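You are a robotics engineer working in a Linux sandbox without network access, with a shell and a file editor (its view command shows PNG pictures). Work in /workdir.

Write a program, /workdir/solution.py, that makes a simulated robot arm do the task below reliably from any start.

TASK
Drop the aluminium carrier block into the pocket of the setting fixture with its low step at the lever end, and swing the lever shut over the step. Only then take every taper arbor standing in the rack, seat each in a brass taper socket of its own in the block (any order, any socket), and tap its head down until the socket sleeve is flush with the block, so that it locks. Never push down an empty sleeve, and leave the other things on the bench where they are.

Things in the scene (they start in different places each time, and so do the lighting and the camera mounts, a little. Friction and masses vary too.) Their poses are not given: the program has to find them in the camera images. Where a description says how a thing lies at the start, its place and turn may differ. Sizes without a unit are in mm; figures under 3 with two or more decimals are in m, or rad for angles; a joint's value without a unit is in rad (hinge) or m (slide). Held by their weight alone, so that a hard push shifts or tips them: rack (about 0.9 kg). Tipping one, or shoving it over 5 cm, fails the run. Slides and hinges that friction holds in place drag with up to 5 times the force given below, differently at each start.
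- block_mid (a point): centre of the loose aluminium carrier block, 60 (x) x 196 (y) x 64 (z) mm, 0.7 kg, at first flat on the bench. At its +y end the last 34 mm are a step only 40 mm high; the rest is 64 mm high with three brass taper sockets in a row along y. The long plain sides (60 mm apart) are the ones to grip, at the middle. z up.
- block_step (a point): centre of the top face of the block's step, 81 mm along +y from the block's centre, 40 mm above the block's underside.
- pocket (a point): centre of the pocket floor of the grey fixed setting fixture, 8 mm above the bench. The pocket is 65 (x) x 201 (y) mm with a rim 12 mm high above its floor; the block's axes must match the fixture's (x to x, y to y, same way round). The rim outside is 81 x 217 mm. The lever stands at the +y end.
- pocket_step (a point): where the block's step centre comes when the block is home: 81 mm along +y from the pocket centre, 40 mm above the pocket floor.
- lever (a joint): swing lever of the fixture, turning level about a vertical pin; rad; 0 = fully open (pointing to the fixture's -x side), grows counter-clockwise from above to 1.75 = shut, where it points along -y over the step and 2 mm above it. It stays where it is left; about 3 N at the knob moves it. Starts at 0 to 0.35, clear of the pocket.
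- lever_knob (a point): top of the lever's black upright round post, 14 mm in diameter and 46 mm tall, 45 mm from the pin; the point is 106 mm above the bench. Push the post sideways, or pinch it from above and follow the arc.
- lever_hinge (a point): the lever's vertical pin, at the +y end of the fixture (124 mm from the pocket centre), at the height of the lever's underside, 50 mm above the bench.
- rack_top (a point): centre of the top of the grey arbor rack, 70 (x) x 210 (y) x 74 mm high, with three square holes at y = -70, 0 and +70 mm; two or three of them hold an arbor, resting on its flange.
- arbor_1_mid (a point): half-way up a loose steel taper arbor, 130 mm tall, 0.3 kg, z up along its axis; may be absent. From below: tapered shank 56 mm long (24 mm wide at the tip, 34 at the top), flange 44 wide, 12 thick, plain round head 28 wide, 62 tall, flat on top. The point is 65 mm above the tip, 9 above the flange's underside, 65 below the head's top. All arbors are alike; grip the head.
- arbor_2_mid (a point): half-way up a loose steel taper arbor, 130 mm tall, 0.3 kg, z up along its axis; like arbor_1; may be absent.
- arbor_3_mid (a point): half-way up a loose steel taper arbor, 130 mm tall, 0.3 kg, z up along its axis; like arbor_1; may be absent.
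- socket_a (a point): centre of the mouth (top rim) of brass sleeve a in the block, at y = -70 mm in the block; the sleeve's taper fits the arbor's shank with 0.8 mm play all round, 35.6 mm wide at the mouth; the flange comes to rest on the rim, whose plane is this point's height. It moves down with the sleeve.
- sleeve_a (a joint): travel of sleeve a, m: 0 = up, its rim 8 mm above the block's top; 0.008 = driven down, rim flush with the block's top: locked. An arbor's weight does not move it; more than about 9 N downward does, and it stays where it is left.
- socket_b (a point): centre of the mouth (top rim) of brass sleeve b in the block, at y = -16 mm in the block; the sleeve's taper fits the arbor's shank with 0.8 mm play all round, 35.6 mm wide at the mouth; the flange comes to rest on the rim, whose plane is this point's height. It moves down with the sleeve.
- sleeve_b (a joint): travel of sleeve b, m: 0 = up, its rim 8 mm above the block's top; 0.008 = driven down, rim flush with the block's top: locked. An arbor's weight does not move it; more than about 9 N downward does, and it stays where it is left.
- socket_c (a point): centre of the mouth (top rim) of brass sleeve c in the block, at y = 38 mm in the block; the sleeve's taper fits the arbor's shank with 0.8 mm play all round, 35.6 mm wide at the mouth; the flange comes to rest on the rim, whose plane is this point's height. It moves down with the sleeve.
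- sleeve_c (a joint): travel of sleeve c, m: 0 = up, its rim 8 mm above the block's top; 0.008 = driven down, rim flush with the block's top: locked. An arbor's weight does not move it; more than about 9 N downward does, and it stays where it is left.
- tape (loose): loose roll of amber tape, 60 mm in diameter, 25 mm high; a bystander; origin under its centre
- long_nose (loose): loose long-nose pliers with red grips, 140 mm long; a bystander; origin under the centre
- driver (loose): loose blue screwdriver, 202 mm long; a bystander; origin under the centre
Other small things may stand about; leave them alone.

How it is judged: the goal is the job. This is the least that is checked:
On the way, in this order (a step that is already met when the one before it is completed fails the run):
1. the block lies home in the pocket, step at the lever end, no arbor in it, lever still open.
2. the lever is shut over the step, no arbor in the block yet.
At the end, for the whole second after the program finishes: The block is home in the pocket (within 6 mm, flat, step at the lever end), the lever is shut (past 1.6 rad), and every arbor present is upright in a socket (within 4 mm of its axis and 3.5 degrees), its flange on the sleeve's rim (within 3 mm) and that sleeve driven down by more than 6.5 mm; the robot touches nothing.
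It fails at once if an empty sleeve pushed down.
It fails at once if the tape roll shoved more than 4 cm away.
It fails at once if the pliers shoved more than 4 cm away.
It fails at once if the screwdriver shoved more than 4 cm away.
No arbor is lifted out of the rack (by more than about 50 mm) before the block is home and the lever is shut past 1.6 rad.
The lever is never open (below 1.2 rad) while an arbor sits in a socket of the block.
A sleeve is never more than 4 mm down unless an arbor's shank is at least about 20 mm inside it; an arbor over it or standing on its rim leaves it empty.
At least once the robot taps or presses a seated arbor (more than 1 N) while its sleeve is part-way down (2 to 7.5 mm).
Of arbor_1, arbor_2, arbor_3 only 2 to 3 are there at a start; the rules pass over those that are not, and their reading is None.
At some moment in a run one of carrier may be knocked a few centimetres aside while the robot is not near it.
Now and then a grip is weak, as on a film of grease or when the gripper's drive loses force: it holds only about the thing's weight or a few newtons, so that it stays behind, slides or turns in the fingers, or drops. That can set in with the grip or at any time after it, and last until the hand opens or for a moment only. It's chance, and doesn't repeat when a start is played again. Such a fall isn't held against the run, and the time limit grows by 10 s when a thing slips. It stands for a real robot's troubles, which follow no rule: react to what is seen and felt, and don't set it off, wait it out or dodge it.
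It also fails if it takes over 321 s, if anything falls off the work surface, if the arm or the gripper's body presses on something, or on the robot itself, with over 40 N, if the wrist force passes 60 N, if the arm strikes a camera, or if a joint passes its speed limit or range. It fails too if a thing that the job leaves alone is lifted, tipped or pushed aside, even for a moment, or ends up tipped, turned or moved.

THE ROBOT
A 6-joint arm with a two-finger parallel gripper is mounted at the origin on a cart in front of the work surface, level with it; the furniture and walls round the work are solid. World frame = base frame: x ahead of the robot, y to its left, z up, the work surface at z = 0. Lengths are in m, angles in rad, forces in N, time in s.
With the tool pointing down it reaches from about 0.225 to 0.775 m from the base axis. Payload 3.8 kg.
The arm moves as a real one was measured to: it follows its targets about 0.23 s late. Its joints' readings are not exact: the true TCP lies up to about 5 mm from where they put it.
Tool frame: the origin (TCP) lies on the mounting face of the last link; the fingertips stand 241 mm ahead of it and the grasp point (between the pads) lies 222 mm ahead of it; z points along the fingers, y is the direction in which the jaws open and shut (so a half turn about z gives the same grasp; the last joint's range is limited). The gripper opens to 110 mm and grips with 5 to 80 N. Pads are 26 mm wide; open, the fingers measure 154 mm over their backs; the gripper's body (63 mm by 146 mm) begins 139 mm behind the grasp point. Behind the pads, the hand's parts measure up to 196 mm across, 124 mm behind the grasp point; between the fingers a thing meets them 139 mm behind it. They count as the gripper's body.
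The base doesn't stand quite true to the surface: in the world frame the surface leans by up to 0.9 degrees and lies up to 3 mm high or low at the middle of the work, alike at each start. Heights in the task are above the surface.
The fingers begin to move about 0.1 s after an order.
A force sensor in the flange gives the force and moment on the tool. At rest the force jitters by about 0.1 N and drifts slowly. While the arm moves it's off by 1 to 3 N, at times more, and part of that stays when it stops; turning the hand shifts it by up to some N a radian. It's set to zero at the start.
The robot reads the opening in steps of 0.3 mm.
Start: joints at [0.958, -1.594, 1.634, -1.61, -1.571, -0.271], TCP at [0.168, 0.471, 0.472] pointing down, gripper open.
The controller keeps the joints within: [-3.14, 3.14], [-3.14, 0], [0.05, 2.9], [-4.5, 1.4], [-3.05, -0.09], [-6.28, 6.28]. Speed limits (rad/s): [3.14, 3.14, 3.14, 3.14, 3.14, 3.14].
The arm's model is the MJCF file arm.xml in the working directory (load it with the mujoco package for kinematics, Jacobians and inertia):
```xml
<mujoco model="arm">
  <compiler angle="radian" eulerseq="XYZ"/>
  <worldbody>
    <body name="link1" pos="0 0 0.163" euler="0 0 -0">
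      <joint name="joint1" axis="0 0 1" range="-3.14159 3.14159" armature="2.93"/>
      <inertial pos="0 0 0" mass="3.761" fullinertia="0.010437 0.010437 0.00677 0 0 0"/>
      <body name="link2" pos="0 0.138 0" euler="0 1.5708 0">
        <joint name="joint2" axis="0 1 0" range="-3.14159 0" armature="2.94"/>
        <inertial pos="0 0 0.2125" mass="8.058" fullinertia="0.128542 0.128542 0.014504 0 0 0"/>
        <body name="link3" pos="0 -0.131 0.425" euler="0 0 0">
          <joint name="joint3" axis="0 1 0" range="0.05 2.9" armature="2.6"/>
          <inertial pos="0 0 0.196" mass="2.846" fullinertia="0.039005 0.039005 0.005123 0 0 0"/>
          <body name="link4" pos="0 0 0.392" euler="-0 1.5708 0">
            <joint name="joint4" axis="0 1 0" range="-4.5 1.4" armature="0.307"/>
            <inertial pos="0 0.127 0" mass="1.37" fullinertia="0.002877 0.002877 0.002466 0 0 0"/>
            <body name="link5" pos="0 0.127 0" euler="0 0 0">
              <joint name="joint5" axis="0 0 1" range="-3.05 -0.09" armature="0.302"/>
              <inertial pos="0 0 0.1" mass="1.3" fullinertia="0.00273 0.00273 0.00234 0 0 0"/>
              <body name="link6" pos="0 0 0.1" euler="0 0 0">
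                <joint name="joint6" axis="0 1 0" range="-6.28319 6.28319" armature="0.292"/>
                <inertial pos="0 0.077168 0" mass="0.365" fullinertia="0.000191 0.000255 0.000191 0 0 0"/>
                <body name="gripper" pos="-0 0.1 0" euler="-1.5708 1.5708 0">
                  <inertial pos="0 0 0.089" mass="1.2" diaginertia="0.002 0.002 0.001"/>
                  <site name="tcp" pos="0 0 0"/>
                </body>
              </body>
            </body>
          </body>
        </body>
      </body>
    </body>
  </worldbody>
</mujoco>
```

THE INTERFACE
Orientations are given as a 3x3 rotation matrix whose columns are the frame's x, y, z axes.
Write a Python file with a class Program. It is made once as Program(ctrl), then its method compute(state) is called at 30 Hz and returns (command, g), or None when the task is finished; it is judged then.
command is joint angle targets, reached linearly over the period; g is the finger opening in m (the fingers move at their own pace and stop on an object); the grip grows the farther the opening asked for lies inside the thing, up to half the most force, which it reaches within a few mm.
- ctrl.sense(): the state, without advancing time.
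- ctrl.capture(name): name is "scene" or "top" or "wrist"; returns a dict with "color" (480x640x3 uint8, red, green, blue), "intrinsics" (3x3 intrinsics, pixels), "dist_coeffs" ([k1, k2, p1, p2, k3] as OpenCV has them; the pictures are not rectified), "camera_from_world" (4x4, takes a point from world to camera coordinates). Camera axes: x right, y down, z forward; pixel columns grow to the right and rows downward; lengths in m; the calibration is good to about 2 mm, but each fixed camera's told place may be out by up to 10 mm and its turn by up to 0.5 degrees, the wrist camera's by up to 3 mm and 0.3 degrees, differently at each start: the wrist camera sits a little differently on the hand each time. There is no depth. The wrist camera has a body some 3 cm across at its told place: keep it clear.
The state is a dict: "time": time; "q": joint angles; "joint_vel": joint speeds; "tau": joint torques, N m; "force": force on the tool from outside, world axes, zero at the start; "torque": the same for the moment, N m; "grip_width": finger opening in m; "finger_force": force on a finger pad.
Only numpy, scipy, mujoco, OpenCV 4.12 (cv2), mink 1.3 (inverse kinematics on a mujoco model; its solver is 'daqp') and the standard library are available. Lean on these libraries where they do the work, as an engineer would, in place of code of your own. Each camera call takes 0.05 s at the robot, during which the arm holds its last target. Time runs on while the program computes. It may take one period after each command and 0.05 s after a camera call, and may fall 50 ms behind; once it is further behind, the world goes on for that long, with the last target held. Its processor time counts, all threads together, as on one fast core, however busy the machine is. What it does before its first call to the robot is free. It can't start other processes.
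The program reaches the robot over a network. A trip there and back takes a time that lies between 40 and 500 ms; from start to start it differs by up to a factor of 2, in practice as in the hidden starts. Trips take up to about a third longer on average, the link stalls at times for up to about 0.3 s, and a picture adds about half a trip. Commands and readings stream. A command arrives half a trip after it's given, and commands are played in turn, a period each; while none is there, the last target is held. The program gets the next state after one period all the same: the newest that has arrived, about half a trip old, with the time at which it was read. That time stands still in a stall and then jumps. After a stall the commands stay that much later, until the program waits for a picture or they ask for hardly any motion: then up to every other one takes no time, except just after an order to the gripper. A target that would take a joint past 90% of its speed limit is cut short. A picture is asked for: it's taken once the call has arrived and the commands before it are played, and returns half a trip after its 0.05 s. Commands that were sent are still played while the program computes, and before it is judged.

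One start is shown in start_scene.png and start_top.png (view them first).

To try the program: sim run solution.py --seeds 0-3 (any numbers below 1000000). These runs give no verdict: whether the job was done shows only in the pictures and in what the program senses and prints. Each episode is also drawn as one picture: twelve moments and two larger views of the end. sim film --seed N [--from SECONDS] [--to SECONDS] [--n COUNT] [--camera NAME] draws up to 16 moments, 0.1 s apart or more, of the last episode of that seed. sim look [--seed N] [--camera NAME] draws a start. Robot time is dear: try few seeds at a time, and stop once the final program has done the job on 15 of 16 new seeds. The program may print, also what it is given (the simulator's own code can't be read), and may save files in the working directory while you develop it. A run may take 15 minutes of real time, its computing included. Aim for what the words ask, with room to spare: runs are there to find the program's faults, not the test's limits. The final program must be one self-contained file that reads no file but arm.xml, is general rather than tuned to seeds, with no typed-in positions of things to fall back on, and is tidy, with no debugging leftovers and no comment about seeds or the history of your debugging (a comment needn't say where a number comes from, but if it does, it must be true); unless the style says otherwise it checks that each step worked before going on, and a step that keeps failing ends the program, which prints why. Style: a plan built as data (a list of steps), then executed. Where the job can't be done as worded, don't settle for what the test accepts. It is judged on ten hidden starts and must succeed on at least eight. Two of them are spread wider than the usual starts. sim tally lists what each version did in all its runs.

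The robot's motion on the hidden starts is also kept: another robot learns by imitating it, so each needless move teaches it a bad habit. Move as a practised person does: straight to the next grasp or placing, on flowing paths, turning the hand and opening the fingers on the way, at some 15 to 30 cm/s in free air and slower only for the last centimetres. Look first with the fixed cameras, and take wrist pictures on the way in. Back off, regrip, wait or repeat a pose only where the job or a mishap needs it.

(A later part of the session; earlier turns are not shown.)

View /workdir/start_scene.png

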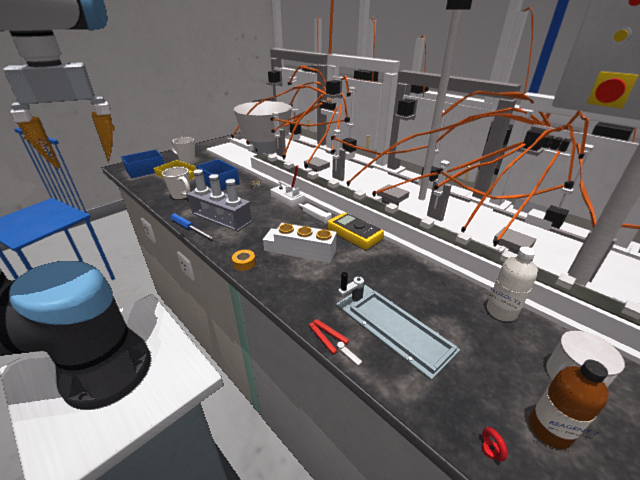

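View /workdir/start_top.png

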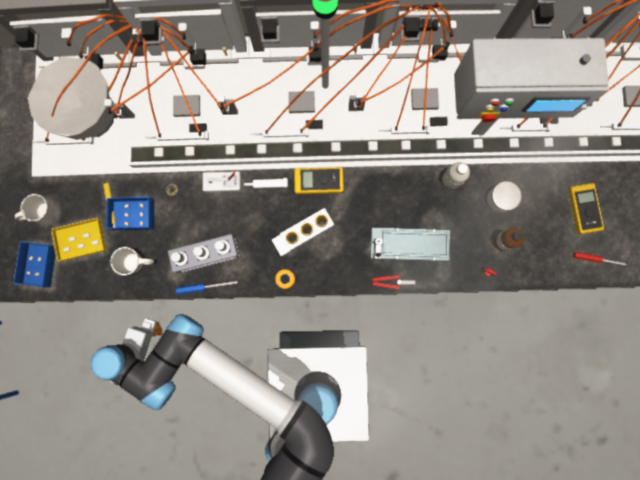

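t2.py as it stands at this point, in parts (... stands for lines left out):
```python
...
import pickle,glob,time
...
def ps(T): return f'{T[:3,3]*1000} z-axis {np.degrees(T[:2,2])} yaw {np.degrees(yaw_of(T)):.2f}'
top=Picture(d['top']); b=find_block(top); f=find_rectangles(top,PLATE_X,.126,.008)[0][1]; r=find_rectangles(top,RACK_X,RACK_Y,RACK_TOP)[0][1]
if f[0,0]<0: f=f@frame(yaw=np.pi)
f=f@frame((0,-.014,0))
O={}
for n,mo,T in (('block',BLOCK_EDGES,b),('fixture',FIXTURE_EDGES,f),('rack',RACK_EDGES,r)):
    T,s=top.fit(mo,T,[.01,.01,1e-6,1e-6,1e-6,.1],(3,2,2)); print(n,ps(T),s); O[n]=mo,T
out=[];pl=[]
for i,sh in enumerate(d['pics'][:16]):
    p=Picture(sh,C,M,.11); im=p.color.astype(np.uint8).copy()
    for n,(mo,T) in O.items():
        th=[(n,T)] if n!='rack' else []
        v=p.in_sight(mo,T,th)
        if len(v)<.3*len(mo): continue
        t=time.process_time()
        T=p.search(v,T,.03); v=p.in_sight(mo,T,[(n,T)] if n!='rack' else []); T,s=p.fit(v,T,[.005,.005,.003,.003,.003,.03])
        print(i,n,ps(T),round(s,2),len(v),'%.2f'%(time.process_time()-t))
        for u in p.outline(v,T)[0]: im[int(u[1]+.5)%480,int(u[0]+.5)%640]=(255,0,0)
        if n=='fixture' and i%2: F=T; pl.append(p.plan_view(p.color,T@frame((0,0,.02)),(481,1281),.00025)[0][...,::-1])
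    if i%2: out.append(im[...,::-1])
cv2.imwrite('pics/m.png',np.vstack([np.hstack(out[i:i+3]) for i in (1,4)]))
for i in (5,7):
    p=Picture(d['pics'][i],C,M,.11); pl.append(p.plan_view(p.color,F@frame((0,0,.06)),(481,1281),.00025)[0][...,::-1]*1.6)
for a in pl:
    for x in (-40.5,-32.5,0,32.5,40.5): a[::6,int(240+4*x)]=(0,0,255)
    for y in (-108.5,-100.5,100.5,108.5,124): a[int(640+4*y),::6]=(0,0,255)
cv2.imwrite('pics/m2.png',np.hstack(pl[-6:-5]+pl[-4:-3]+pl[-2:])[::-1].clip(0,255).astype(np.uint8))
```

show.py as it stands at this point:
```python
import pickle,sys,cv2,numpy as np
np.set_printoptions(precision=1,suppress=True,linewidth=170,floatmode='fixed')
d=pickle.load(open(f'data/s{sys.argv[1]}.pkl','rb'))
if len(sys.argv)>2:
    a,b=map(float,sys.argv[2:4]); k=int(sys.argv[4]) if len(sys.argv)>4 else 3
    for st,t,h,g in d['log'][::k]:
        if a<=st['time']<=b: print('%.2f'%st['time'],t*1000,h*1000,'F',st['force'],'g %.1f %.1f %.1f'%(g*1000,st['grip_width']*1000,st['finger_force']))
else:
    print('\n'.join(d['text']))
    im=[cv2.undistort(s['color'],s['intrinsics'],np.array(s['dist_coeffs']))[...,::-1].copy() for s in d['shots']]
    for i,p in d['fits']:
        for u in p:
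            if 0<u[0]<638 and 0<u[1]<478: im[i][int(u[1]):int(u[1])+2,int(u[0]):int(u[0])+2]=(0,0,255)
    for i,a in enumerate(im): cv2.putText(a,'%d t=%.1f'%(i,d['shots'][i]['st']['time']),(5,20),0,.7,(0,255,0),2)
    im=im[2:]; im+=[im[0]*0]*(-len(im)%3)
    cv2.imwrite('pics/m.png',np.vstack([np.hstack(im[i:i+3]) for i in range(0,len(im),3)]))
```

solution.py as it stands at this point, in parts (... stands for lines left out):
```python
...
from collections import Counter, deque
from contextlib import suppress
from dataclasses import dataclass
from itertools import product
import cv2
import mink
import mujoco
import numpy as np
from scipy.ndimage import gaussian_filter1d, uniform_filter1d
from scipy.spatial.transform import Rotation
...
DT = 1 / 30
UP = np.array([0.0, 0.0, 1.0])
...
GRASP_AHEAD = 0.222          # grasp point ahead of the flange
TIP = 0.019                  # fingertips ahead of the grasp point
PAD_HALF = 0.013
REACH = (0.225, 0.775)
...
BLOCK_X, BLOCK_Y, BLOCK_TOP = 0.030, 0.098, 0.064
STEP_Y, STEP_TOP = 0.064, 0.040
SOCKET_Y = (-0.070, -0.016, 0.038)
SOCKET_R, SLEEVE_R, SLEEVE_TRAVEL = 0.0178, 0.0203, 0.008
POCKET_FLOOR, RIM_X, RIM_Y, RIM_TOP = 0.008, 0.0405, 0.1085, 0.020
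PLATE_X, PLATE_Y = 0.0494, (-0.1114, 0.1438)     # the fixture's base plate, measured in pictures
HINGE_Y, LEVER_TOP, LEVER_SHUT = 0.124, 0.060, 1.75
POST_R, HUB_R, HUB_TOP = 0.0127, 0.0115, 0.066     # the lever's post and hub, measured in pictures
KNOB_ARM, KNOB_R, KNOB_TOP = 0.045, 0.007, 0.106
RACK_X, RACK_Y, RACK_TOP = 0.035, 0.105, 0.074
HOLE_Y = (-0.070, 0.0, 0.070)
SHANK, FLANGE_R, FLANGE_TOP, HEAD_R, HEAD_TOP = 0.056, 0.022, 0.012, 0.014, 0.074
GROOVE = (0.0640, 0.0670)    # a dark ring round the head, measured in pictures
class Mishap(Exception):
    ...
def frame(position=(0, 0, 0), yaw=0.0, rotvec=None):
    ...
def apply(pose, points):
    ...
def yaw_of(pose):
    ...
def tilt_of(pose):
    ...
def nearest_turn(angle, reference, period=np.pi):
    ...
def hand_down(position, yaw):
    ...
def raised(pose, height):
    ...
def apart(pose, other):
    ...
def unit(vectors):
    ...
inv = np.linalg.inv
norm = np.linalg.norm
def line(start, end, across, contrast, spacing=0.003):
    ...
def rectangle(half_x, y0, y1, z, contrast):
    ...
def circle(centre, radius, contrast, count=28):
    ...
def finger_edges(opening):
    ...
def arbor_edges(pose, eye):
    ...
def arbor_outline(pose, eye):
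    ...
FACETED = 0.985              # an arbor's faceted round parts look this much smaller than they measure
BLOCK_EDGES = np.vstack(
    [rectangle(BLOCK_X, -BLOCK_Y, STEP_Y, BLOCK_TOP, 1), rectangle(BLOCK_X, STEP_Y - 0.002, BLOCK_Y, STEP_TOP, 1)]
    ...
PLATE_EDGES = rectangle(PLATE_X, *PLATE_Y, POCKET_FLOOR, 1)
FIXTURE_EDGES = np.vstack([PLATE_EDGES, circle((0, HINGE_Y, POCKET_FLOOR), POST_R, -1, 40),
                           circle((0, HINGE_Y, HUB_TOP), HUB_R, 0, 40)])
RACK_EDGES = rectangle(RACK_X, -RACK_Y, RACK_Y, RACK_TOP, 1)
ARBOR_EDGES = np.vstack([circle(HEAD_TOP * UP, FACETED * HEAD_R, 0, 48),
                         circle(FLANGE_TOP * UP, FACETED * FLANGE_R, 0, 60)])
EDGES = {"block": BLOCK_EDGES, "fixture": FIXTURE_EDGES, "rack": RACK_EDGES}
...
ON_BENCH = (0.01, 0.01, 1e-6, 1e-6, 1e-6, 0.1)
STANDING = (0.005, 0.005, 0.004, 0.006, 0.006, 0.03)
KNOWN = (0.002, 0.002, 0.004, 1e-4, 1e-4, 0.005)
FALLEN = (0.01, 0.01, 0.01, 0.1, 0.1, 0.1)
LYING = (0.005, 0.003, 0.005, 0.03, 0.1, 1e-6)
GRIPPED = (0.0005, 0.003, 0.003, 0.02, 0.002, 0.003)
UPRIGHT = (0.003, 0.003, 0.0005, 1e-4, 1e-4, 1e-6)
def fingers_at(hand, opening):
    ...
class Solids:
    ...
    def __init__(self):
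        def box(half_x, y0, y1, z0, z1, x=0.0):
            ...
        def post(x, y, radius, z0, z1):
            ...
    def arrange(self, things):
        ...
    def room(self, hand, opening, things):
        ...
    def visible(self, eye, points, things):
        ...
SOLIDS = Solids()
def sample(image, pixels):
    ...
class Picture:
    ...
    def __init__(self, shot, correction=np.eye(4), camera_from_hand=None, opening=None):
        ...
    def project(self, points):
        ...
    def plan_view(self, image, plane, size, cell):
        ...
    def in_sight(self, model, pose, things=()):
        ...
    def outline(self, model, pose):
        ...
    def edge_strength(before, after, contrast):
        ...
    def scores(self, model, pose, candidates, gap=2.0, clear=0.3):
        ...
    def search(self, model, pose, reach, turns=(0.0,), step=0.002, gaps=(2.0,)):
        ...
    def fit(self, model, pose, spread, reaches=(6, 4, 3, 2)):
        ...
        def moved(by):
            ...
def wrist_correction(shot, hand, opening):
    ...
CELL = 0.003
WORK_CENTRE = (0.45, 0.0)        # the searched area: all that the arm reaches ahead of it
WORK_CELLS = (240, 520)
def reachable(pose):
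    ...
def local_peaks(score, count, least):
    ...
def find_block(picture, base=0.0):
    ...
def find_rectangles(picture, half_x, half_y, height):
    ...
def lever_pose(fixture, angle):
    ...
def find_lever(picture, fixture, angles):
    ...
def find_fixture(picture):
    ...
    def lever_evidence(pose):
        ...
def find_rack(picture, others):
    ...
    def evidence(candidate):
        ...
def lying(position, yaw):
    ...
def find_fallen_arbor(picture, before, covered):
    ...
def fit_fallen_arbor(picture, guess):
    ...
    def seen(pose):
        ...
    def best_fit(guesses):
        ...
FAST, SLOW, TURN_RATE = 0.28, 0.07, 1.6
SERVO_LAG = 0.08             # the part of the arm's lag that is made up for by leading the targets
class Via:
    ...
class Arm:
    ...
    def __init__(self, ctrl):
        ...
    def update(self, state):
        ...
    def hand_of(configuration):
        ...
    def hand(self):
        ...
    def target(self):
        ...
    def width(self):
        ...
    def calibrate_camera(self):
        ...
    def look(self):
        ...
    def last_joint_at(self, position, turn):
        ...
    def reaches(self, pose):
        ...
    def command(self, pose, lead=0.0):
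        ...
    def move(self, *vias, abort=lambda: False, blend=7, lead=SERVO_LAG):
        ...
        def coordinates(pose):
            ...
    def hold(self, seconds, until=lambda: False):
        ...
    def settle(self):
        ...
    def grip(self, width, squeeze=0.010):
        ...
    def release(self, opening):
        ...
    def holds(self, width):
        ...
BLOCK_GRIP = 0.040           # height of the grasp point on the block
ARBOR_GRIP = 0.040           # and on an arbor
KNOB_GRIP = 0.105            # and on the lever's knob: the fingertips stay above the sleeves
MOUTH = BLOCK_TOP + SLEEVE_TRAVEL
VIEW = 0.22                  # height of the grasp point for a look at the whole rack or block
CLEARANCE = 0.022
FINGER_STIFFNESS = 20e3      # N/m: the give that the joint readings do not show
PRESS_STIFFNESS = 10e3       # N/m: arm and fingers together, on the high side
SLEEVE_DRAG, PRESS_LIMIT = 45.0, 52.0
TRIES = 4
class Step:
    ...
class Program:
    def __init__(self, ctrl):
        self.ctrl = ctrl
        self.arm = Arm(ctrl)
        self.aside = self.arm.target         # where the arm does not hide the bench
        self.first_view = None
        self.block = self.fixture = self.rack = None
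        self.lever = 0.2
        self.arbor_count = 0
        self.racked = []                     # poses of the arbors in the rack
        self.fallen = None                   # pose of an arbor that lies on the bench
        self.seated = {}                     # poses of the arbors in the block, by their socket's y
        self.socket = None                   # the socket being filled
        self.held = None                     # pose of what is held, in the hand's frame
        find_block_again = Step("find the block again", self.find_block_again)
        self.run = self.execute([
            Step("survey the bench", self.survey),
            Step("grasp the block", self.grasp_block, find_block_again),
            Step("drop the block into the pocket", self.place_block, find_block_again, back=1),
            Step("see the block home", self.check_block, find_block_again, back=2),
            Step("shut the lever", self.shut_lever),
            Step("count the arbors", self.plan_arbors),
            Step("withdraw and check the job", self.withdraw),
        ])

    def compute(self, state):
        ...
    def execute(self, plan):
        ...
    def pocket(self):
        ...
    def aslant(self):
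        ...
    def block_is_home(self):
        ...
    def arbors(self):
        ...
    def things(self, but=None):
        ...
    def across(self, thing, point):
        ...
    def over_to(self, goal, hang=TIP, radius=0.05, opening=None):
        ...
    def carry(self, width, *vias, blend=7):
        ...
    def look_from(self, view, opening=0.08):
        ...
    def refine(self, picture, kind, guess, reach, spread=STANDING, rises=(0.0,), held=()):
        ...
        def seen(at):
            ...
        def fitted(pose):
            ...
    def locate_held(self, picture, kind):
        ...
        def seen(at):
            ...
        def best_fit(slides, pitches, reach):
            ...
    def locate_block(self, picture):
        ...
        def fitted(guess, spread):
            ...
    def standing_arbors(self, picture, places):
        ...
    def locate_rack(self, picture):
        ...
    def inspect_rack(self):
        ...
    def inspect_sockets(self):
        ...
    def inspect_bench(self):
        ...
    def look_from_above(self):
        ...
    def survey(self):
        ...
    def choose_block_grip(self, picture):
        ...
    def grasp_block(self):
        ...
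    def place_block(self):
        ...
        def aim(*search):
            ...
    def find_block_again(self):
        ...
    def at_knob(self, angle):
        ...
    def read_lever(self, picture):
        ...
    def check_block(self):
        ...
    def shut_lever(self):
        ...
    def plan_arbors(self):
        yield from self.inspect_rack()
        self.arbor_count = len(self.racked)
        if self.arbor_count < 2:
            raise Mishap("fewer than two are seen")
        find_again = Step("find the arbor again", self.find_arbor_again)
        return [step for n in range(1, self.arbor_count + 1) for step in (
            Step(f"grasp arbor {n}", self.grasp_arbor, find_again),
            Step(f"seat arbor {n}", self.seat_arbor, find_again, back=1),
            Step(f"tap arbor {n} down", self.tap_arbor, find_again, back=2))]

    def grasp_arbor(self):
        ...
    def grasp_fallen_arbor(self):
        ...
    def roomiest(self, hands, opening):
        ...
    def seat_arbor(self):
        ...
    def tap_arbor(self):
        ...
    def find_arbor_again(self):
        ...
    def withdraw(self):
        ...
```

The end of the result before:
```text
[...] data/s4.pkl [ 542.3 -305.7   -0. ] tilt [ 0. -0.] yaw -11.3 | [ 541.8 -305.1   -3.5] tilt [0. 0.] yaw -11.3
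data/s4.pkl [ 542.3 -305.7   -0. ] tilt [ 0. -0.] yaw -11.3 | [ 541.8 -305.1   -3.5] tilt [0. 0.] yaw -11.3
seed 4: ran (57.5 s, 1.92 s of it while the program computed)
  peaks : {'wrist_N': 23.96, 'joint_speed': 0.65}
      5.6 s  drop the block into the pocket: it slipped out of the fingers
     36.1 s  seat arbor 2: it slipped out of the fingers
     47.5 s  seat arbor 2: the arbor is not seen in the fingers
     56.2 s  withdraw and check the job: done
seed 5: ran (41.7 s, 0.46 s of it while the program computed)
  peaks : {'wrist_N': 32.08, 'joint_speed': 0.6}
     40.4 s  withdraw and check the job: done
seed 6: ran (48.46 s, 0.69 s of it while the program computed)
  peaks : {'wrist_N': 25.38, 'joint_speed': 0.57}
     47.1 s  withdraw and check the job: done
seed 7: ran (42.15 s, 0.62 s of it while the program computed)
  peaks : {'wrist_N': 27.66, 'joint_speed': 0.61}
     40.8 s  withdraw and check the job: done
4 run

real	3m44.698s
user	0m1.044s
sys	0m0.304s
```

```bash
cd /workdir; cat > summ.py <<'E'
import pickle,sys,numpy as np,re,cv2,glob,os
np.set_printoptions(precision=1,suppress=True,linewidth=200)
ims=[]
for s in sys.argv[1:]:
    d=pickle.load(open(f'data/s{s}.pkl','rb')); L=d['log']; k=d['shots'][-1]['know']
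    t=np.array([l[0]['time'] for l in L]); F=np.array([l[0]['force'] for l in L]); ff=np.array([l[0]['finger_force'] for l in L]); w=np.array([l[0]['grip_width'] for l in L]); g=np.array([l[3] for l in L])
    ev=[(float(m[1]),m[2]) for x in d['text'] if (m:=re.match(r' *([\d.]+) s  (.*?):',x))]
    pk=[f"{n.split()[0]}:{F[(t>a)&(t<=b+.1),2].max(initial=0):.0f}" for (a,_),(b,n) in zip([(e[0]+.7,0) for e in ev],ev[1:])]
    best={}
    for x in d['text']:
        if m:=re.match(r' *fit pic(\d+) n=(\d+) share=([\d.]+)',x): best.setdefault(int(m[1]),[]).append(float(m[3]))
    weak=(ff>3)&(ff<36)&(w-g>.005); weak=np.convolve(weak,np.ones(4),'same')>=4
    print(s,'T %.0f'%t[-1],'lever',[x.split()[1] for x in d['text'] if x.startswith('      lever')][2:],'blk',(np.linalg.inv(k['fixture'])@k['block'])[:3,3]*1000,'n',k['arbor_count'],'trip %.2f'%((d['shots'][1]['st']['time']-d['shots'][0]['st']['time']-.05)/1.5),'weak',t[weak][[0,-1]] if weak.any() else '')
    print('    Fz',*pk)
    ims.append(cv2.resize(cv2.imread(max(glob.glob(f'pics/film_*_{s}.png'),key=os.path.getmtime))[675:],None,fx=.8,fy=.8,interpolation=cv2.INTER_AREA))
ims+=[ims[0]*0]*(len(ims)%2)
cv2.imwrite('pics/m2.png',np.vstack([np.hstack(ims[i:i+2]) for i in range(0,len(ims),2)]))
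E
python summ.py 4 5 6 7; python show.py 4 4.4 5.6 2; python show.py 4 | sed -n '/36.1 s/,/tap arbor 2/p' | cut -c1-150; python -c "
import cv2; a=cv2.imread('pics/m.png'); cv2.imwrite('pics/m.png',a[-960:])"
```

View /workdir/pics/m.png

View /workdir/pics/m2.png

```text
4 T 56 lever ['0.18', '1.72'] blk [0.7 0.5 7.7] n 2 trip 0.10 weak [ 4.9 44.9]
    Fz grasp:2 drop:2 find:0 grasp:8 drop:0 see:1 shut:6 count:1 grasp:4 seat:0 tap:19 grasp:3 seat:1 find:1 grasp:12 seat:0 find:0 grasp:0 seat:4 tap:21 withdraw:0
5 T 40 lever ['0.06', '1.76'] blk [ 5.4 -0.4 10. ] n 3 trip 0.08 weak 
    Fz grasp:3 drop:0 see:2 shut:4 count:2 grasp:7 seat:0 tap:32 grasp:5 seat:0 tap:27 grasp:5 seat:0 tap:18 withdraw:0
6 T 47 lever ['0.32', '1.74'] blk [-0.1  2.1  7.9] n 3 trip 0.08 weak 
    Fz grasp:10 drop:1 see:2 shut:4 count:2 grasp:6 seat:0 tap:18 grasp:6 seat:0 tap:22 grasp:4 seat:0 tap:25 withdraw:0
7 T 41 lever ['0.30', '1.74'] blk [0.1 2.3 7.8] n 3 trip 0.07 weak 
    Fz grasp:9 drop:0 see:2 shut:5 count:2 grasp:6 seat:0 tap:27 grasp:6 seat:0 tap:27 grasp:5 seat:0 tap:19 withdraw:1
4.42 [521.4 123.0  40.8] [521.3 123.0  40.5] F [6.1 7.4 0.1] g 50.0 75.9 0.0
4.48 [521.4 123.0  40.8] [521.4 123.0  40.4] F [5.8 7.3 0.0] g 50.0 75.9 0.0
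4.55 [521.4 123.0  40.8] [521.3 123.0  40.4] F [6.0 7.5 0.2] g 50.0 74.5 0.0
4.62 [521.4 123.0  41.0] [521.4 123.0  40.6] F [ 5.9  7.3 -0.9] g 50.0 58.7 32.8
4.69 [521.4 123.0  42.7] [521.4 123.0  40.6] F [ 7.2  7.6 -2.2] g 50.0 58.2 40.0
4.75 [521.4 123.0  47.5] [521.3 123.0  40.6] F [ 7.1  7.7 -2.3] g 50.0 58.2 40.0
4.83 [521.4 123.0  56.8] [521.3 123.0  40.6] F [ 6.5  7.4 -1.5] g 50.0 58.2 35.2
4.88 [521.4 123.0  70.7] [521.3 123.0  40.6] F [ 6.9  7.4 -2.0] g 50.0 58.4 31.6
4.95 [521.4 123.0  87.7] [521.3 123.0  40.6] F [ 6.9  7.6 -2.2] g 50.0 58.4 31.2
5.02 [521.4 123.0 106.1] [521.2 123.0  40.7] F [ 7.0  7.6 -3.1] g 50.0 58.4 31.2
5.08 [521.5 122.7 124.4] [521.1 123.0  41.7] F [ 7.1  8.3 -3.8] g 50.0 58.4 31.2
5.15 [521.9 120.9 140.9] [521.1 123.0  44.7] F [ 6.8  8.4 -4.4] g 50.0 58.4 31.2
5.22 [522.9 116.3 154.0] [521.0 123.0  52.0] F [ 7.4  7.5 -5.1] g 50.0 58.4 31.2
5.28 [524.9 107.8 162.4] [521.1 123.0  61.2] F [ 6.3  7.8 -4.2] g 50.0 57.9 31.2
5.35 [527.6  95.8 166.5] [521.1 123.0  75.0] F [ 4.2  6.7 -4.5] g 50.0 56.5 31.1
5.42 [530.3  84.2 167.7] [521.5 123.0  91.3] F [ 5.6  7.7 -1.1] g 50.0 52.0 0.0
5.48 [532.2  75.8 168.0] [522.0 122.8 108.8] F [ 6.2  7.0 -0.8] g 50.0 50.6 0.0
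5.55 [533.3  71.0 168.0] [522.4 121.7 125.7] F [5.7 8.3 0.1] g 50.0 50.0 0.0
 36.1 s  seat arbor 2: it slipped out of the fingers
 39.1 s  find the arbor again: done
      fit pic12 n=206 share=0.49 [504.2  17.4  22.3] tilt [-7.1 56.9] yaw -172.9  | hand [ 18. -15. 129.] tilt [-57.1  -4.4] yaw 94.4
      fit pic12 n=208 share=0.49 [504.4  16.5  20.1] tilt [-7.9 56.7] yaw -172.0  | hand [ 19.  -15.  131.3] tilt [-57.2  -3.5] yaw 93.5
      fit pic12 n=210 share=0.50 [504.6  17.4  19.1] tilt [-9.1 56.5] yaw -170.9  | hand [ 18.1 -15.4 132.3] tilt [-57.2  -2.4] yaw 92.4
      fit pic12 n=206 share=0.26 [499.7  10.4  23. ] tilt [-15.2  55.2] yaw -164.6  | hand [ 24.   -9.3 128.4] tilt [-57.2   3.9] yaw 86.1
      fit pic12 n=206 share=0.25 [499.8   9.8  22.2] tilt [-18.2  54.3] yaw -161.5  | hand [ 24.6  -9.2 129.2] tilt [-56.9   7. ] yaw 83.0
      fit pic12 n=207 share=0.83 [502.9  28.9  20.3] tilt [  8.1 -56.7] yaw 8.1  | hand [  6.5 -16.  131.1] tilt [57.2  3.4] yaw -86.6
      fit pic12 n=208 share=0.81 [502.9  28.9  20.3] tilt [  8.1 -56.7] yaw 8.1  | hand [  6.5 -16.1 131.1] tilt [57.2  3.4] yaw -86.6
      fit pic12 n=210 share=0.81 [502.9  28.9  20.3] tilt [  8.1 -56.7] yaw 8.1  | hand [  6.5 -16.1 131.1] tilt [57.2  3.4] yaw -86.6
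      fit pic12 n=210 share=0.31 [504.4  29.6  21.4] tilt [ 12.7 -55.9] yaw 12.8  | hand [  6.1 -17.7 130. ] tilt [57.3 -1.4] yaw -91.4
      fit pic12 n=206 share=0.21 [490.8  26.3  21.6] tilt [ 20.  -53.7] yaw 20.5  | hand [  6.7  -3.6 129.8] tilt [56.6 -9. ] yaw -99.0
      fit pic12 n=208 share=0.76 [503.4  27.9  16. ] tilt [  7.5 -56.7] yaw 7.6  | hand [  7.6 -16.4 135.4] tilt [57.1  3.9] yaw -86.1
      fit pic12 n=208 share=0.76 [503.5  27.9  15.9] tilt [  7.6 -56.7] yaw 7.6  | hand [  7.6 -16.4 135.5] tilt [57.1  3.9] yaw -86.1
      fit pic12 n=208 share=0.74 [503.5  27.9  16. ] tilt [  7.6 -56.7] yaw 7.6  | hand [  7.6 -16.4 135.3] tilt [57.1  3.8] yaw -86.2
      fit pic12 n=208 share=0.81 [503.5  29.5  12.1] tilt [  8.1 -56.6] yaw 8.2  | hand [  6.  -16.8 139.3] tilt [57.1  3.3] yaw -86.7
      fit pic12 n=208 share=0.81 [502.9  28.8  20. ] tilt [  8.1 -56.7] yaw 8.1  | hand [  6.6 -16.1 131.4] tilt [57.2  3.4] yaw -86.6
      fit pic12 n=208 share=0.81 [503.   28.8  19.9] tilt [  8.1 -56.7] yaw 8.1  | hand [  6.7 -16.1 131.5] tilt [57.2  3.4] yaw -86.6
      fit pic12 n=208 share=0.77 [502.9  30.5  17.5] tilt [  8.4 -56.2] yaw 8.5  | hand [  5.  -16.3 133.9] tilt [56.7  2.9] yaw -87.0
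      fit pic12 n=208 share=0.76 [502.9  30.3  17.1] tilt [  8.4 -56.2] yaw 8.5  | hand [  5.2 -16.3 134.3] tilt [56.7  2.9] yaw -87.0
      fit pic12 n=208 share=0.72 [503.6  23.8  19.4] tilt [  8.5 -56. ] yaw 8.7  | hand [ 11.6 -15.8 132. ] tilt [56.5  2.8] yaw -87.2
 45.0 s  grasp arbor 2: done
      fit pic13 n=148 share=0.41 [ 549.6 -319.7  152.7] tilt [ 3.5 -1.9] yaw 67.3  | hand [-36.6   0.8  57.7] tilt [44.2 -0. ] yaw -90.0
      fit pic13 n=149 share=0.38 [ 551.7 -320.6  150.3] tilt [ 3.5 -1.9] yaw 67.3  | hand [-36.7   0.9  61.1] tilt [44.2 -0. ] yaw -90.0
      fit pic13 n=150 share=0.38 [ 553.6 -321.3  148.6] tilt [ 3.9 -2.1] yaw 67.3  | hand [-36.6   0.9  63.7] tilt [44.5 -0. ] yaw -90.0
      fit pic13 n=147 share=0.41 [ 548.2 -319.   153.9] tilt [ 3.  -1.7] yaw 67.3  | hand [-36.8   0.8  55.8] tilt [43.9 -0. ] yaw -90.0
      fit pic13 n=137 share=0.38 [ 540.2 -315.   173.3] tilt [ 2.1 -1.4] yaw 67.3  | hand [-28.8   0.1  36. ] tilt [43.3 -0. ] yaw -90.0
      fit pic13 n=149 share=0.28 [ 558.2 -323.2  147.6] tilt [ 2.5 -1.5] yaw 67.3  | hand [-33.9   0.8  68. ] tilt [43.5 -0. ] yaw -90.0
      fit pic13 n=152 share=0.42 [ 556.6 -322.5  146.5] tilt [ 5.4 -2.8] yaw 67.3  | hand [-35.9   0.8  67.5] tilt [45.5 -0. ] yaw -90.0
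      fit pic13 n=151 share=0.42 [ 552.7 -321.   150.2] tilt [ 4.8 -2.5] yaw 67.3  | hand [-36.    0.8  61.9] tilt [45.1 -0. ] yaw -90.0
      fit pic13 n=152 share=0.43 [ 557.  -322.7  146.8] tilt [ 6.7 -3.3] yaw 67.3  | hand [-35.3   0.8  67.6] tilt [46.4 -0. ] yaw -90.0
      fit pic13 n=158 share=0.40 [ 560.4 -324.   143.4] tilt [ 7.1 -3.5] yaw 67.3  | hand [-35.3   0.7  72.6] tilt [46.6  0. ] yaw -90.0
      fit pic13 n=149 share=0.40 [ 548.1 -319.   153.9] tilt [ 3.  -1.7] yaw 67.3  | hand [-36.8   0.8  55.7] tilt [43.9 -0. ] yaw -90.0
      fit pic13 n=144 share=0.54 [ 530.8 -311.7  169.5] tilt [-0.3 -0.4] yaw 67.3  | hand [-38.5   0.6  31.3] tilt [41.5 -0. ] yaw -90.0
 47.5 s  seat arbor 2: the arbor is not seen in the fingers
 47.5 s  find the arbor again: done
 47.5 s  grasp arbor 2: done
      fit pic14 n=148 share=0.39 [ 551.2 -326.4  136.4] tilt [ 1.5 -0.6] yaw 68.7  | hand [-36.7   0.8  57. ] tilt [44.2 -0. ] yaw -90.0
      fit pic14 n=149 share=0.36 [ 553.8 -327.4  133.9] tilt [ 1.8 -0.7] yaw 68.7  | hand [-36.7   0.7  60.7] tilt [44.4  0. ] yaw -90.0
      fit pic14 n=150 share=0.34 [ 555.6 -328.   132.4] tilt [ 2.  -0.8] yaw 68.7  | hand [-36.7   0.7  63.2] tilt [44.5  0. ] yaw -90.0
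      fit pic14 n=147 share=0.37 [ 550.2 -325.7  137.3] tilt [ 1.1 -0.4] yaw 68.7  | hand [-36.9   0.5  55.5] tilt [43.9 -0. ] yaw -90.0
      fit pic14 n=137 share=0.37 [ 542.  -322.   155.8] tilt [ 0.3 -0.1] yaw 68.7  | hand [-28.8  -0.   36.6] tilt [43.4 -0. ] yaw -90.0
      fit pic14 n=141 share=0.51 [ 537.9 -321.5  148.4] tilt [-0.2  0.1] yaw 68.7  | hand [-37.    1.1  38.4] tilt [43. -0.] yaw -90.0
      fit pic14 n=151 share=0.37 [ 554.3 -327.6  134.1] tilt [ 2.7 -1. ] yaw 68.7  | hand [-36.3   0.8  61. ] tilt [45. -0.] yaw -90.0
      fit pic14 n=149 share=0.40 [ 550.1 -325.9  137.2] tilt [ 1.2 -0.4] yaw 68.7  | hand [-36.9   0.8  55.6] tilt [44. -0.] yaw -90.0
      fit pic14 n=148 share=0.43 [ 547.2 -324.8  139.2] tilt [-0.1  0.1] yaw 68.7  | hand [-37.5   0.8  51.9] tilt [43.1 -0. ] yaw -90.0
      fit pic14 n=152 share=0.36 [ 558.9 -329.3  130.1] tilt [ 3.5 -1.4] yaw 68.7  | hand [-36.1   0.7  67.3] tilt [45.6  0. ] yaw -90.0
      fit pic14 n=158 share=0.35 [ 562.5 -330.5  127.4] tilt [ 5.  -1.9] yaw 68.7  | hand [-35.6   0.6  71.9] tilt [46.5  0. ] yaw -90.0
      fit pic14 n=144 share=0.56 [ 531.7 -318.6  152.4] tilt [-2.4  1. ] yaw 68.7  | hand [-38.5   0.6  30.7] tilt [41.4 -0. ] yaw -90.0
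 52.0 s  seat arbor 2: done
 55.3 s  tap arbor 2 down: done
```

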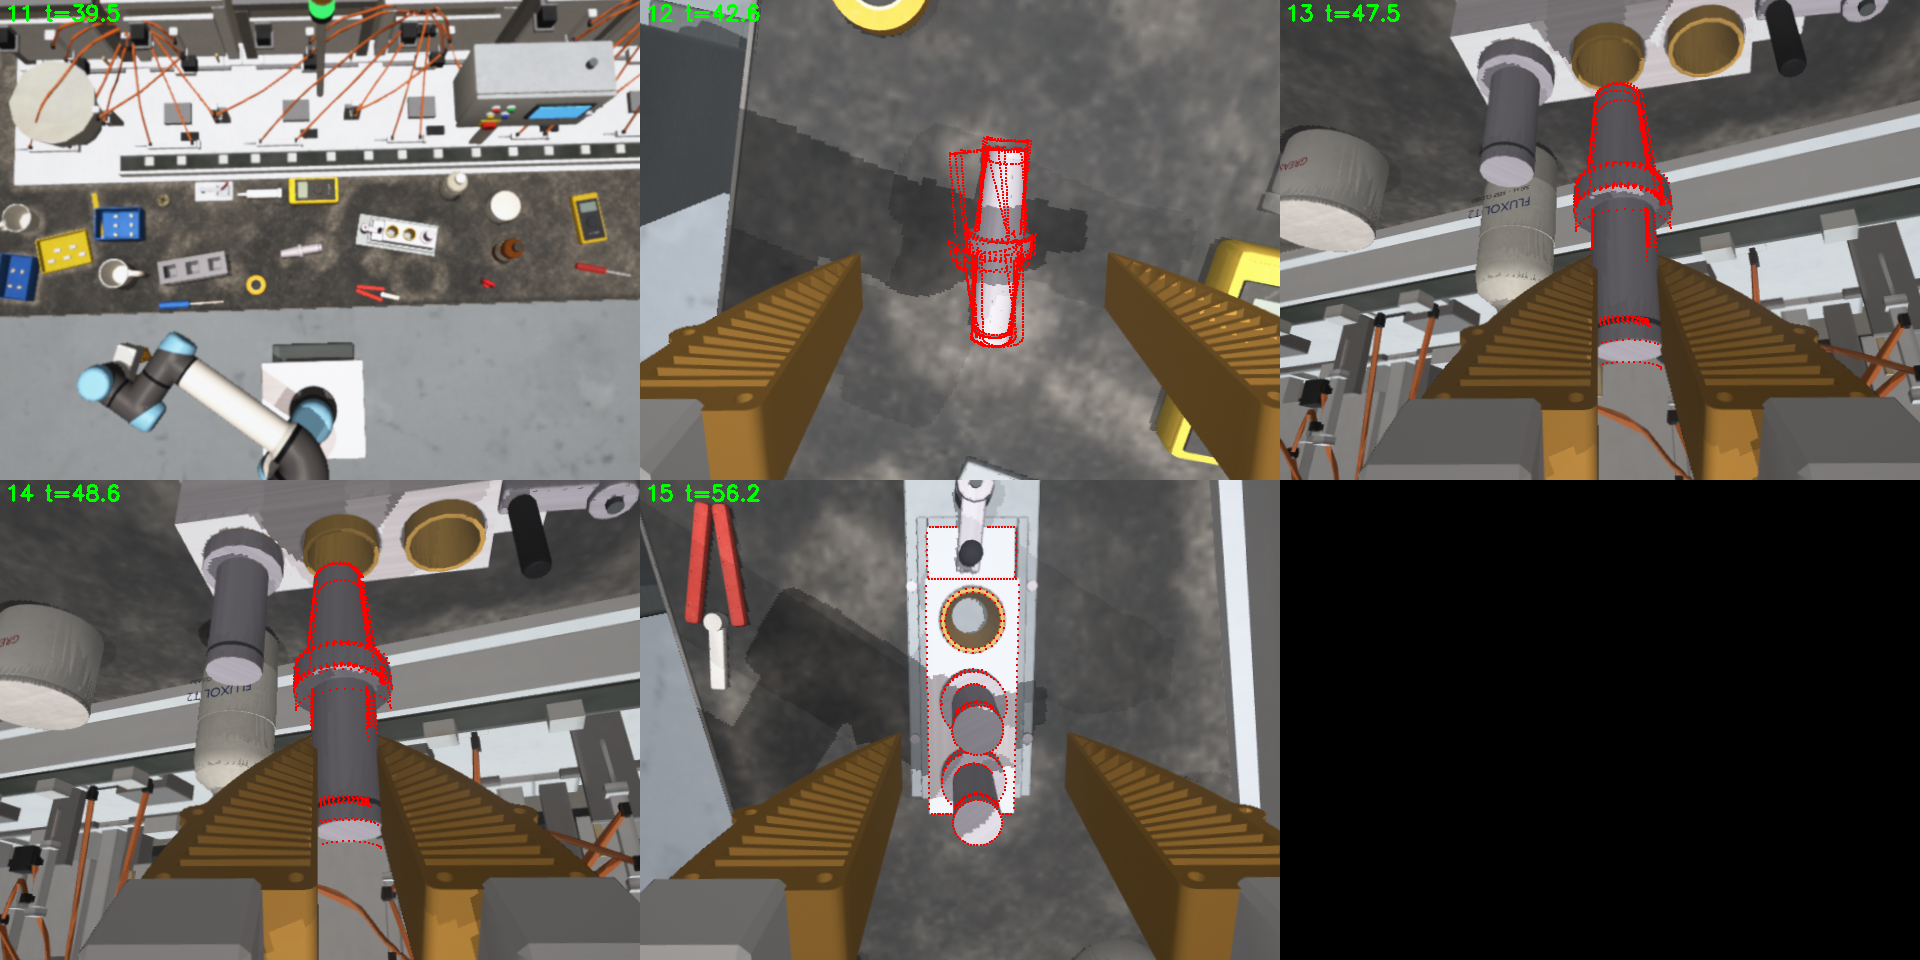

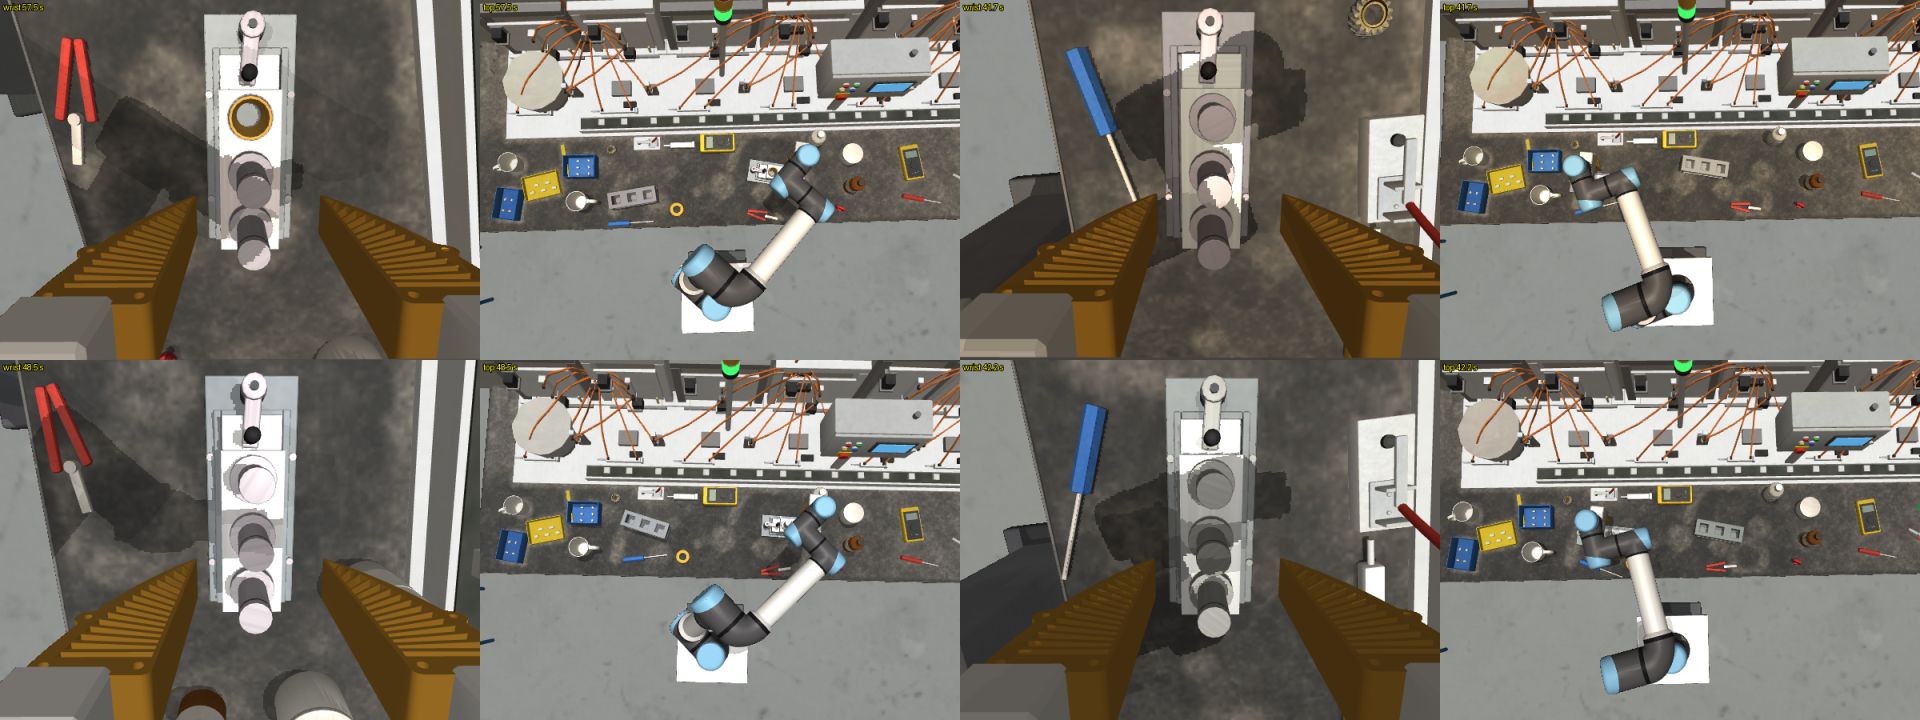

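```bash
cd /workdir; for s in 7 6 5; do python show.py $s | grep -E "pic[2-7] " | awk '!(/pic[34]/ && /n=2[4-9]/ && c[$2]++)' | cut -c1-150; echo; done; python -c "
import cv2; a=cv2.imread('pics/m.png'); cv2.imwrite('pics/m.png',a[:960])"
```

View /workdir/pics/m.png

```text
      fit pic2 n=356 share=0.96 [518.9  10.6   0.1] tilt [ 0. -0.] yaw 36.3  | hand [  8.2   6.2 190.5] tilt [ 0. -0.] yaw -89.8
      fit pic3 n=253 share=0.90 [593.4 310.1 100.4] tilt [0.2 0.2] yaw -5.5  | hand [-0.6 -0.  40.7] tilt [-0.2 -0. ] yaw -90.0
      fit pic3 n=135 share=0.84 [512.3 277.1   0. ] tilt [0. 0.] yaw -7.7  | hand [ 40.1  77.3 141.3] tilt [0.  0.1] yaw -87.8
      fit pic4 n=253 share=0.94 [511.8 276.6  40.4] tilt [0.2 0.3] yaw -7.7  | hand [-0.1 -0.  40.9] tilt [-0.5 -0. ] yaw -90.0
      fit pic4 n=73 share=0.96 [512.9 277.3   1.9] tilt [ 0. -0.] yaw -7.6  | hand [-0.9 -1.1 79.4] tilt [-0.1  0.1] yaw -90.1
      fit pic4 n=72 share=0.96 [512.6 277.5   1.1] tilt [-0. -0.] yaw -7.8  | hand [-1.  -0.8 80.2] tilt [-0.1  0.1] yaw -89.8
      fit pic4 n=92 share=0.80 [513.4 277.3   2.2] tilt [-0. -0.] yaw -7.3  | hand [-1.  -1.6 79.1] tilt [-0.1  0.1] yaw -90.4
      fit pic5 n=182 share=0.92 [511.7 277.    2.6] tilt [0. 0.] yaw -7.6  | hand [  42.5 -117.8  149.1] tilt [-0.  0.] yaw -140.8
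      fit pic5 n=130 share=0.96 [511.4 277.1  10.8] tilt [-0.   0.1] yaw -7.5  | hand [  42.7 -117.6  140.9] tilt [-0.   0.1] yaw -140.8
      fit pic7 n=156 share=0.94 [ 521.9 -218.9   -1.4] tilt [0.1 0. ] yaw 168.2  | hand [ 14.9   5.4 221. ] tilt [-0.  -0.1] yaw 90.8
      fit pic7 n=94 share=0.72 [ 535.9 -150.3   72.4] tilt [0.1 0. ] yaw 168.2  | hand [-55.1   4.8 147.2] tilt [-0.  -0.1] yaw 90.8
      fit pic7 n=142 share=0.75 [ 523.1 -218.6   72.5] tilt [0.1 0. ] yaw 168.2  | hand [ 14.4   4.4 147.1] tilt [-0.  -0.1] yaw 90.8
      fit pic7 n=161 share=0.84 [ 508.1 -287.3   72.5] tilt [0.1 0. ] yaw 168.2  | hand [ 84.7   6.  147.1] tilt [-0.  -0.1] yaw 90.8

      fit pic2 n=356 share=0.96 [513.6 -74.8  -0.6] tilt [ 0.5 -0.3] yaw -130.5  | hand [ -4.7  -1.8 191.2] tilt [-0.6  0. ] yaw -86.3
      fit pic3 n=251 share=0.92 [ 633.9 -319.7  126.3] tilt [0.2 1.1] yaw -5.4  | hand [ 0.6 -0.  40.7] tilt [-1.2  0.1] yaw -90.0
      fit pic3 n=133 share=0.82 [ 557.  -363.5    0. ] tilt [0. 0.] yaw -3.9  | hand [ 51.5  72.2 167.1] tilt [-0.1  0.1] yaw -91.5
      fit pic4 n=251 share=0.90 [ 556.6 -363.    39.7] tilt [0.2 0.1] yaw -3.9  | hand [ 0.9  0.  40.8] tilt [-1.4  0. ] yaw -90.0
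      fit pic4 n=77 share=0.95 [ 556.  -363.1   -4.5] tilt [ 0. -0.] yaw -4.2  | hand [ 2.   0.5 84.9] tilt [-1.3  0.2] yaw -89.7
      fit pic4 n=78 share=0.94 [ 556.2 -363.2   -3.9] tilt [ 0. -0.] yaw -3.9  | hand [ 2.   0.2 84.3] tilt [-1.3  0.2] yaw -90.0
      fit pic4 n=91 share=0.63 [ 557.8 -364.8    4. ] tilt [-0. -0.] yaw -3.3  | hand [ 3.3 -1.5 76.4] tilt [-1.3  0.2] yaw -90.5
      fit pic5 n=183 share=0.91 [ 555.2 -363.9   -3.4] tilt [0. 0.] yaw -3.9  | hand [  42.3 -118.8  149. ] tilt [-0.1  0. ] yaw -141.2
      fit pic5 n=129 share=0.96 [ 554.5 -362.7    5.1] tilt [0.1 0. ] yaw -4.0  | hand [  42.3 -117.4  140.4] tilt [-0.2 -0. ] yaw -141.0
      fit pic7 n=157 share=0.99 [553.8 310.7   2.5] tilt [ 0.1 -0. ] yaw 162.8  | hand [ -8.7  -0.9 217.2] tilt [-0.  -0.1] yaw 91.0
      fit pic7 n=96 share=0.72 [574.4 377.3  76.4] tilt [ 0.1 -0. ] yaw 162.8  | hand [-78.5  -2.  143.3] tilt [-0.  -0.1] yaw 91.0
      fit pic7 n=127 share=0.80 [553.7 311.4  76.4] tilt [ 0.1 -0. ] yaw 162.8  | hand [ -9.5  -0.7 143.3] tilt [-0.  -0.1] yaw 91.0
      fit pic7 n=157 share=0.90 [534.6 244.   76.4] tilt [ 0.1 -0. ] yaw 162.8  | hand [ 60.6  -1.2 143.3] tilt [-0.  -0.1] yaw 91.0

      fit pic2 n=356 share=0.96 [508.6 134.9   0.7] tilt [0.3 0.1] yaw -60.8  | hand [ -3.1  -9.3 190. ] tilt [-0.3 -0.1] yaw -89.9
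      fit pic3 n=258 share=0.95 [571.9 374.6 101. ] tilt [0.3 0.7] yaw -7.2  | hand [ 0.1 -0.2 40. ] tilt [-0.7 -0.1] yaw -90.0
      fit pic3 n=132 share=0.88 [496.9 342.8   0. ] tilt [ 0. -0.] yaw -6.5  | hand [ 41.   70.  141.2] tilt [0.  0.1] yaw -90.7
      fit pic4 n=259 share=0.94 [496.2 342.5  38.5] tilt [0.2 0.1] yaw -6.5  | hand [ 0.2 -0.2 40. ] tilt [-0.8 -0.1] yaw -90.0
      fit pic4 n=66 share=0.98 [498.  342.5   2. ] tilt [0. 0.] yaw -6.4  | hand [ 0.3 -2.1 76.5] tilt [-0.6  0.1] yaw -90.0
      fit pic4 n=64 share=0.95 [497.7 342.8   0.9] tilt [-0. -0.] yaw -6.7  | hand [ 0.1 -1.7 77.6] tilt [-0.6  0.1] yaw -89.8
      fit pic4 n=91 share=0.95 [498.3 342.5   2.4] tilt [0. 0.] yaw -6.3  | hand [ 0.3 -2.3 76.1] tilt [-0.6  0.1] yaw -90.2
      fit pic5 n=182 share=0.92 [496.6 341.7   1.5] tilt [0. 0.] yaw -6.3  | hand [  43.1 -118.   150.3] tilt [-0.  0.] yaw -140.8
      fit pic5 n=116 share=0.95 [495.8 341.8  10.7] tilt [-0. -0.] yaw -6.5  | hand [  43.7 -117.5  141.1] tilt [-0.  0.] yaw -140.7
      fit pic7 n=156 share=0.97 [ 560.8 -138.1   -1.7] tilt [ 0.1 -0. ] yaw 169.2  | hand [ 10.1  -5.6 221.3] tilt [ 0.  -0.1] yaw 90.5
      fit pic7 n=92 share=0.68 [574.5 -68.4  72.3] tilt [ 0.1 -0. ] yaw 169.2  | hand [-60.9  -6.6 147.3] tilt [ 0.  -0.1] yaw 90.5
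      fit pic7 n=140 share=0.81 [ 561.3 -137.8   72.2] tilt [ 0.1 -0. ] yaw 169.2  | hand [  9.7  -6.1 147.4] tilt [ 0.  -0.1] yaw 90.5
      fit pic7 n=159 share=0.87 [ 549.3 -206.4   72.2] tilt [ 0.1 -0. ] yaw 169.2  | hand [ 79.3  -6.5 147.4] tilt [ 0.  -0.1] yaw 90.5
```

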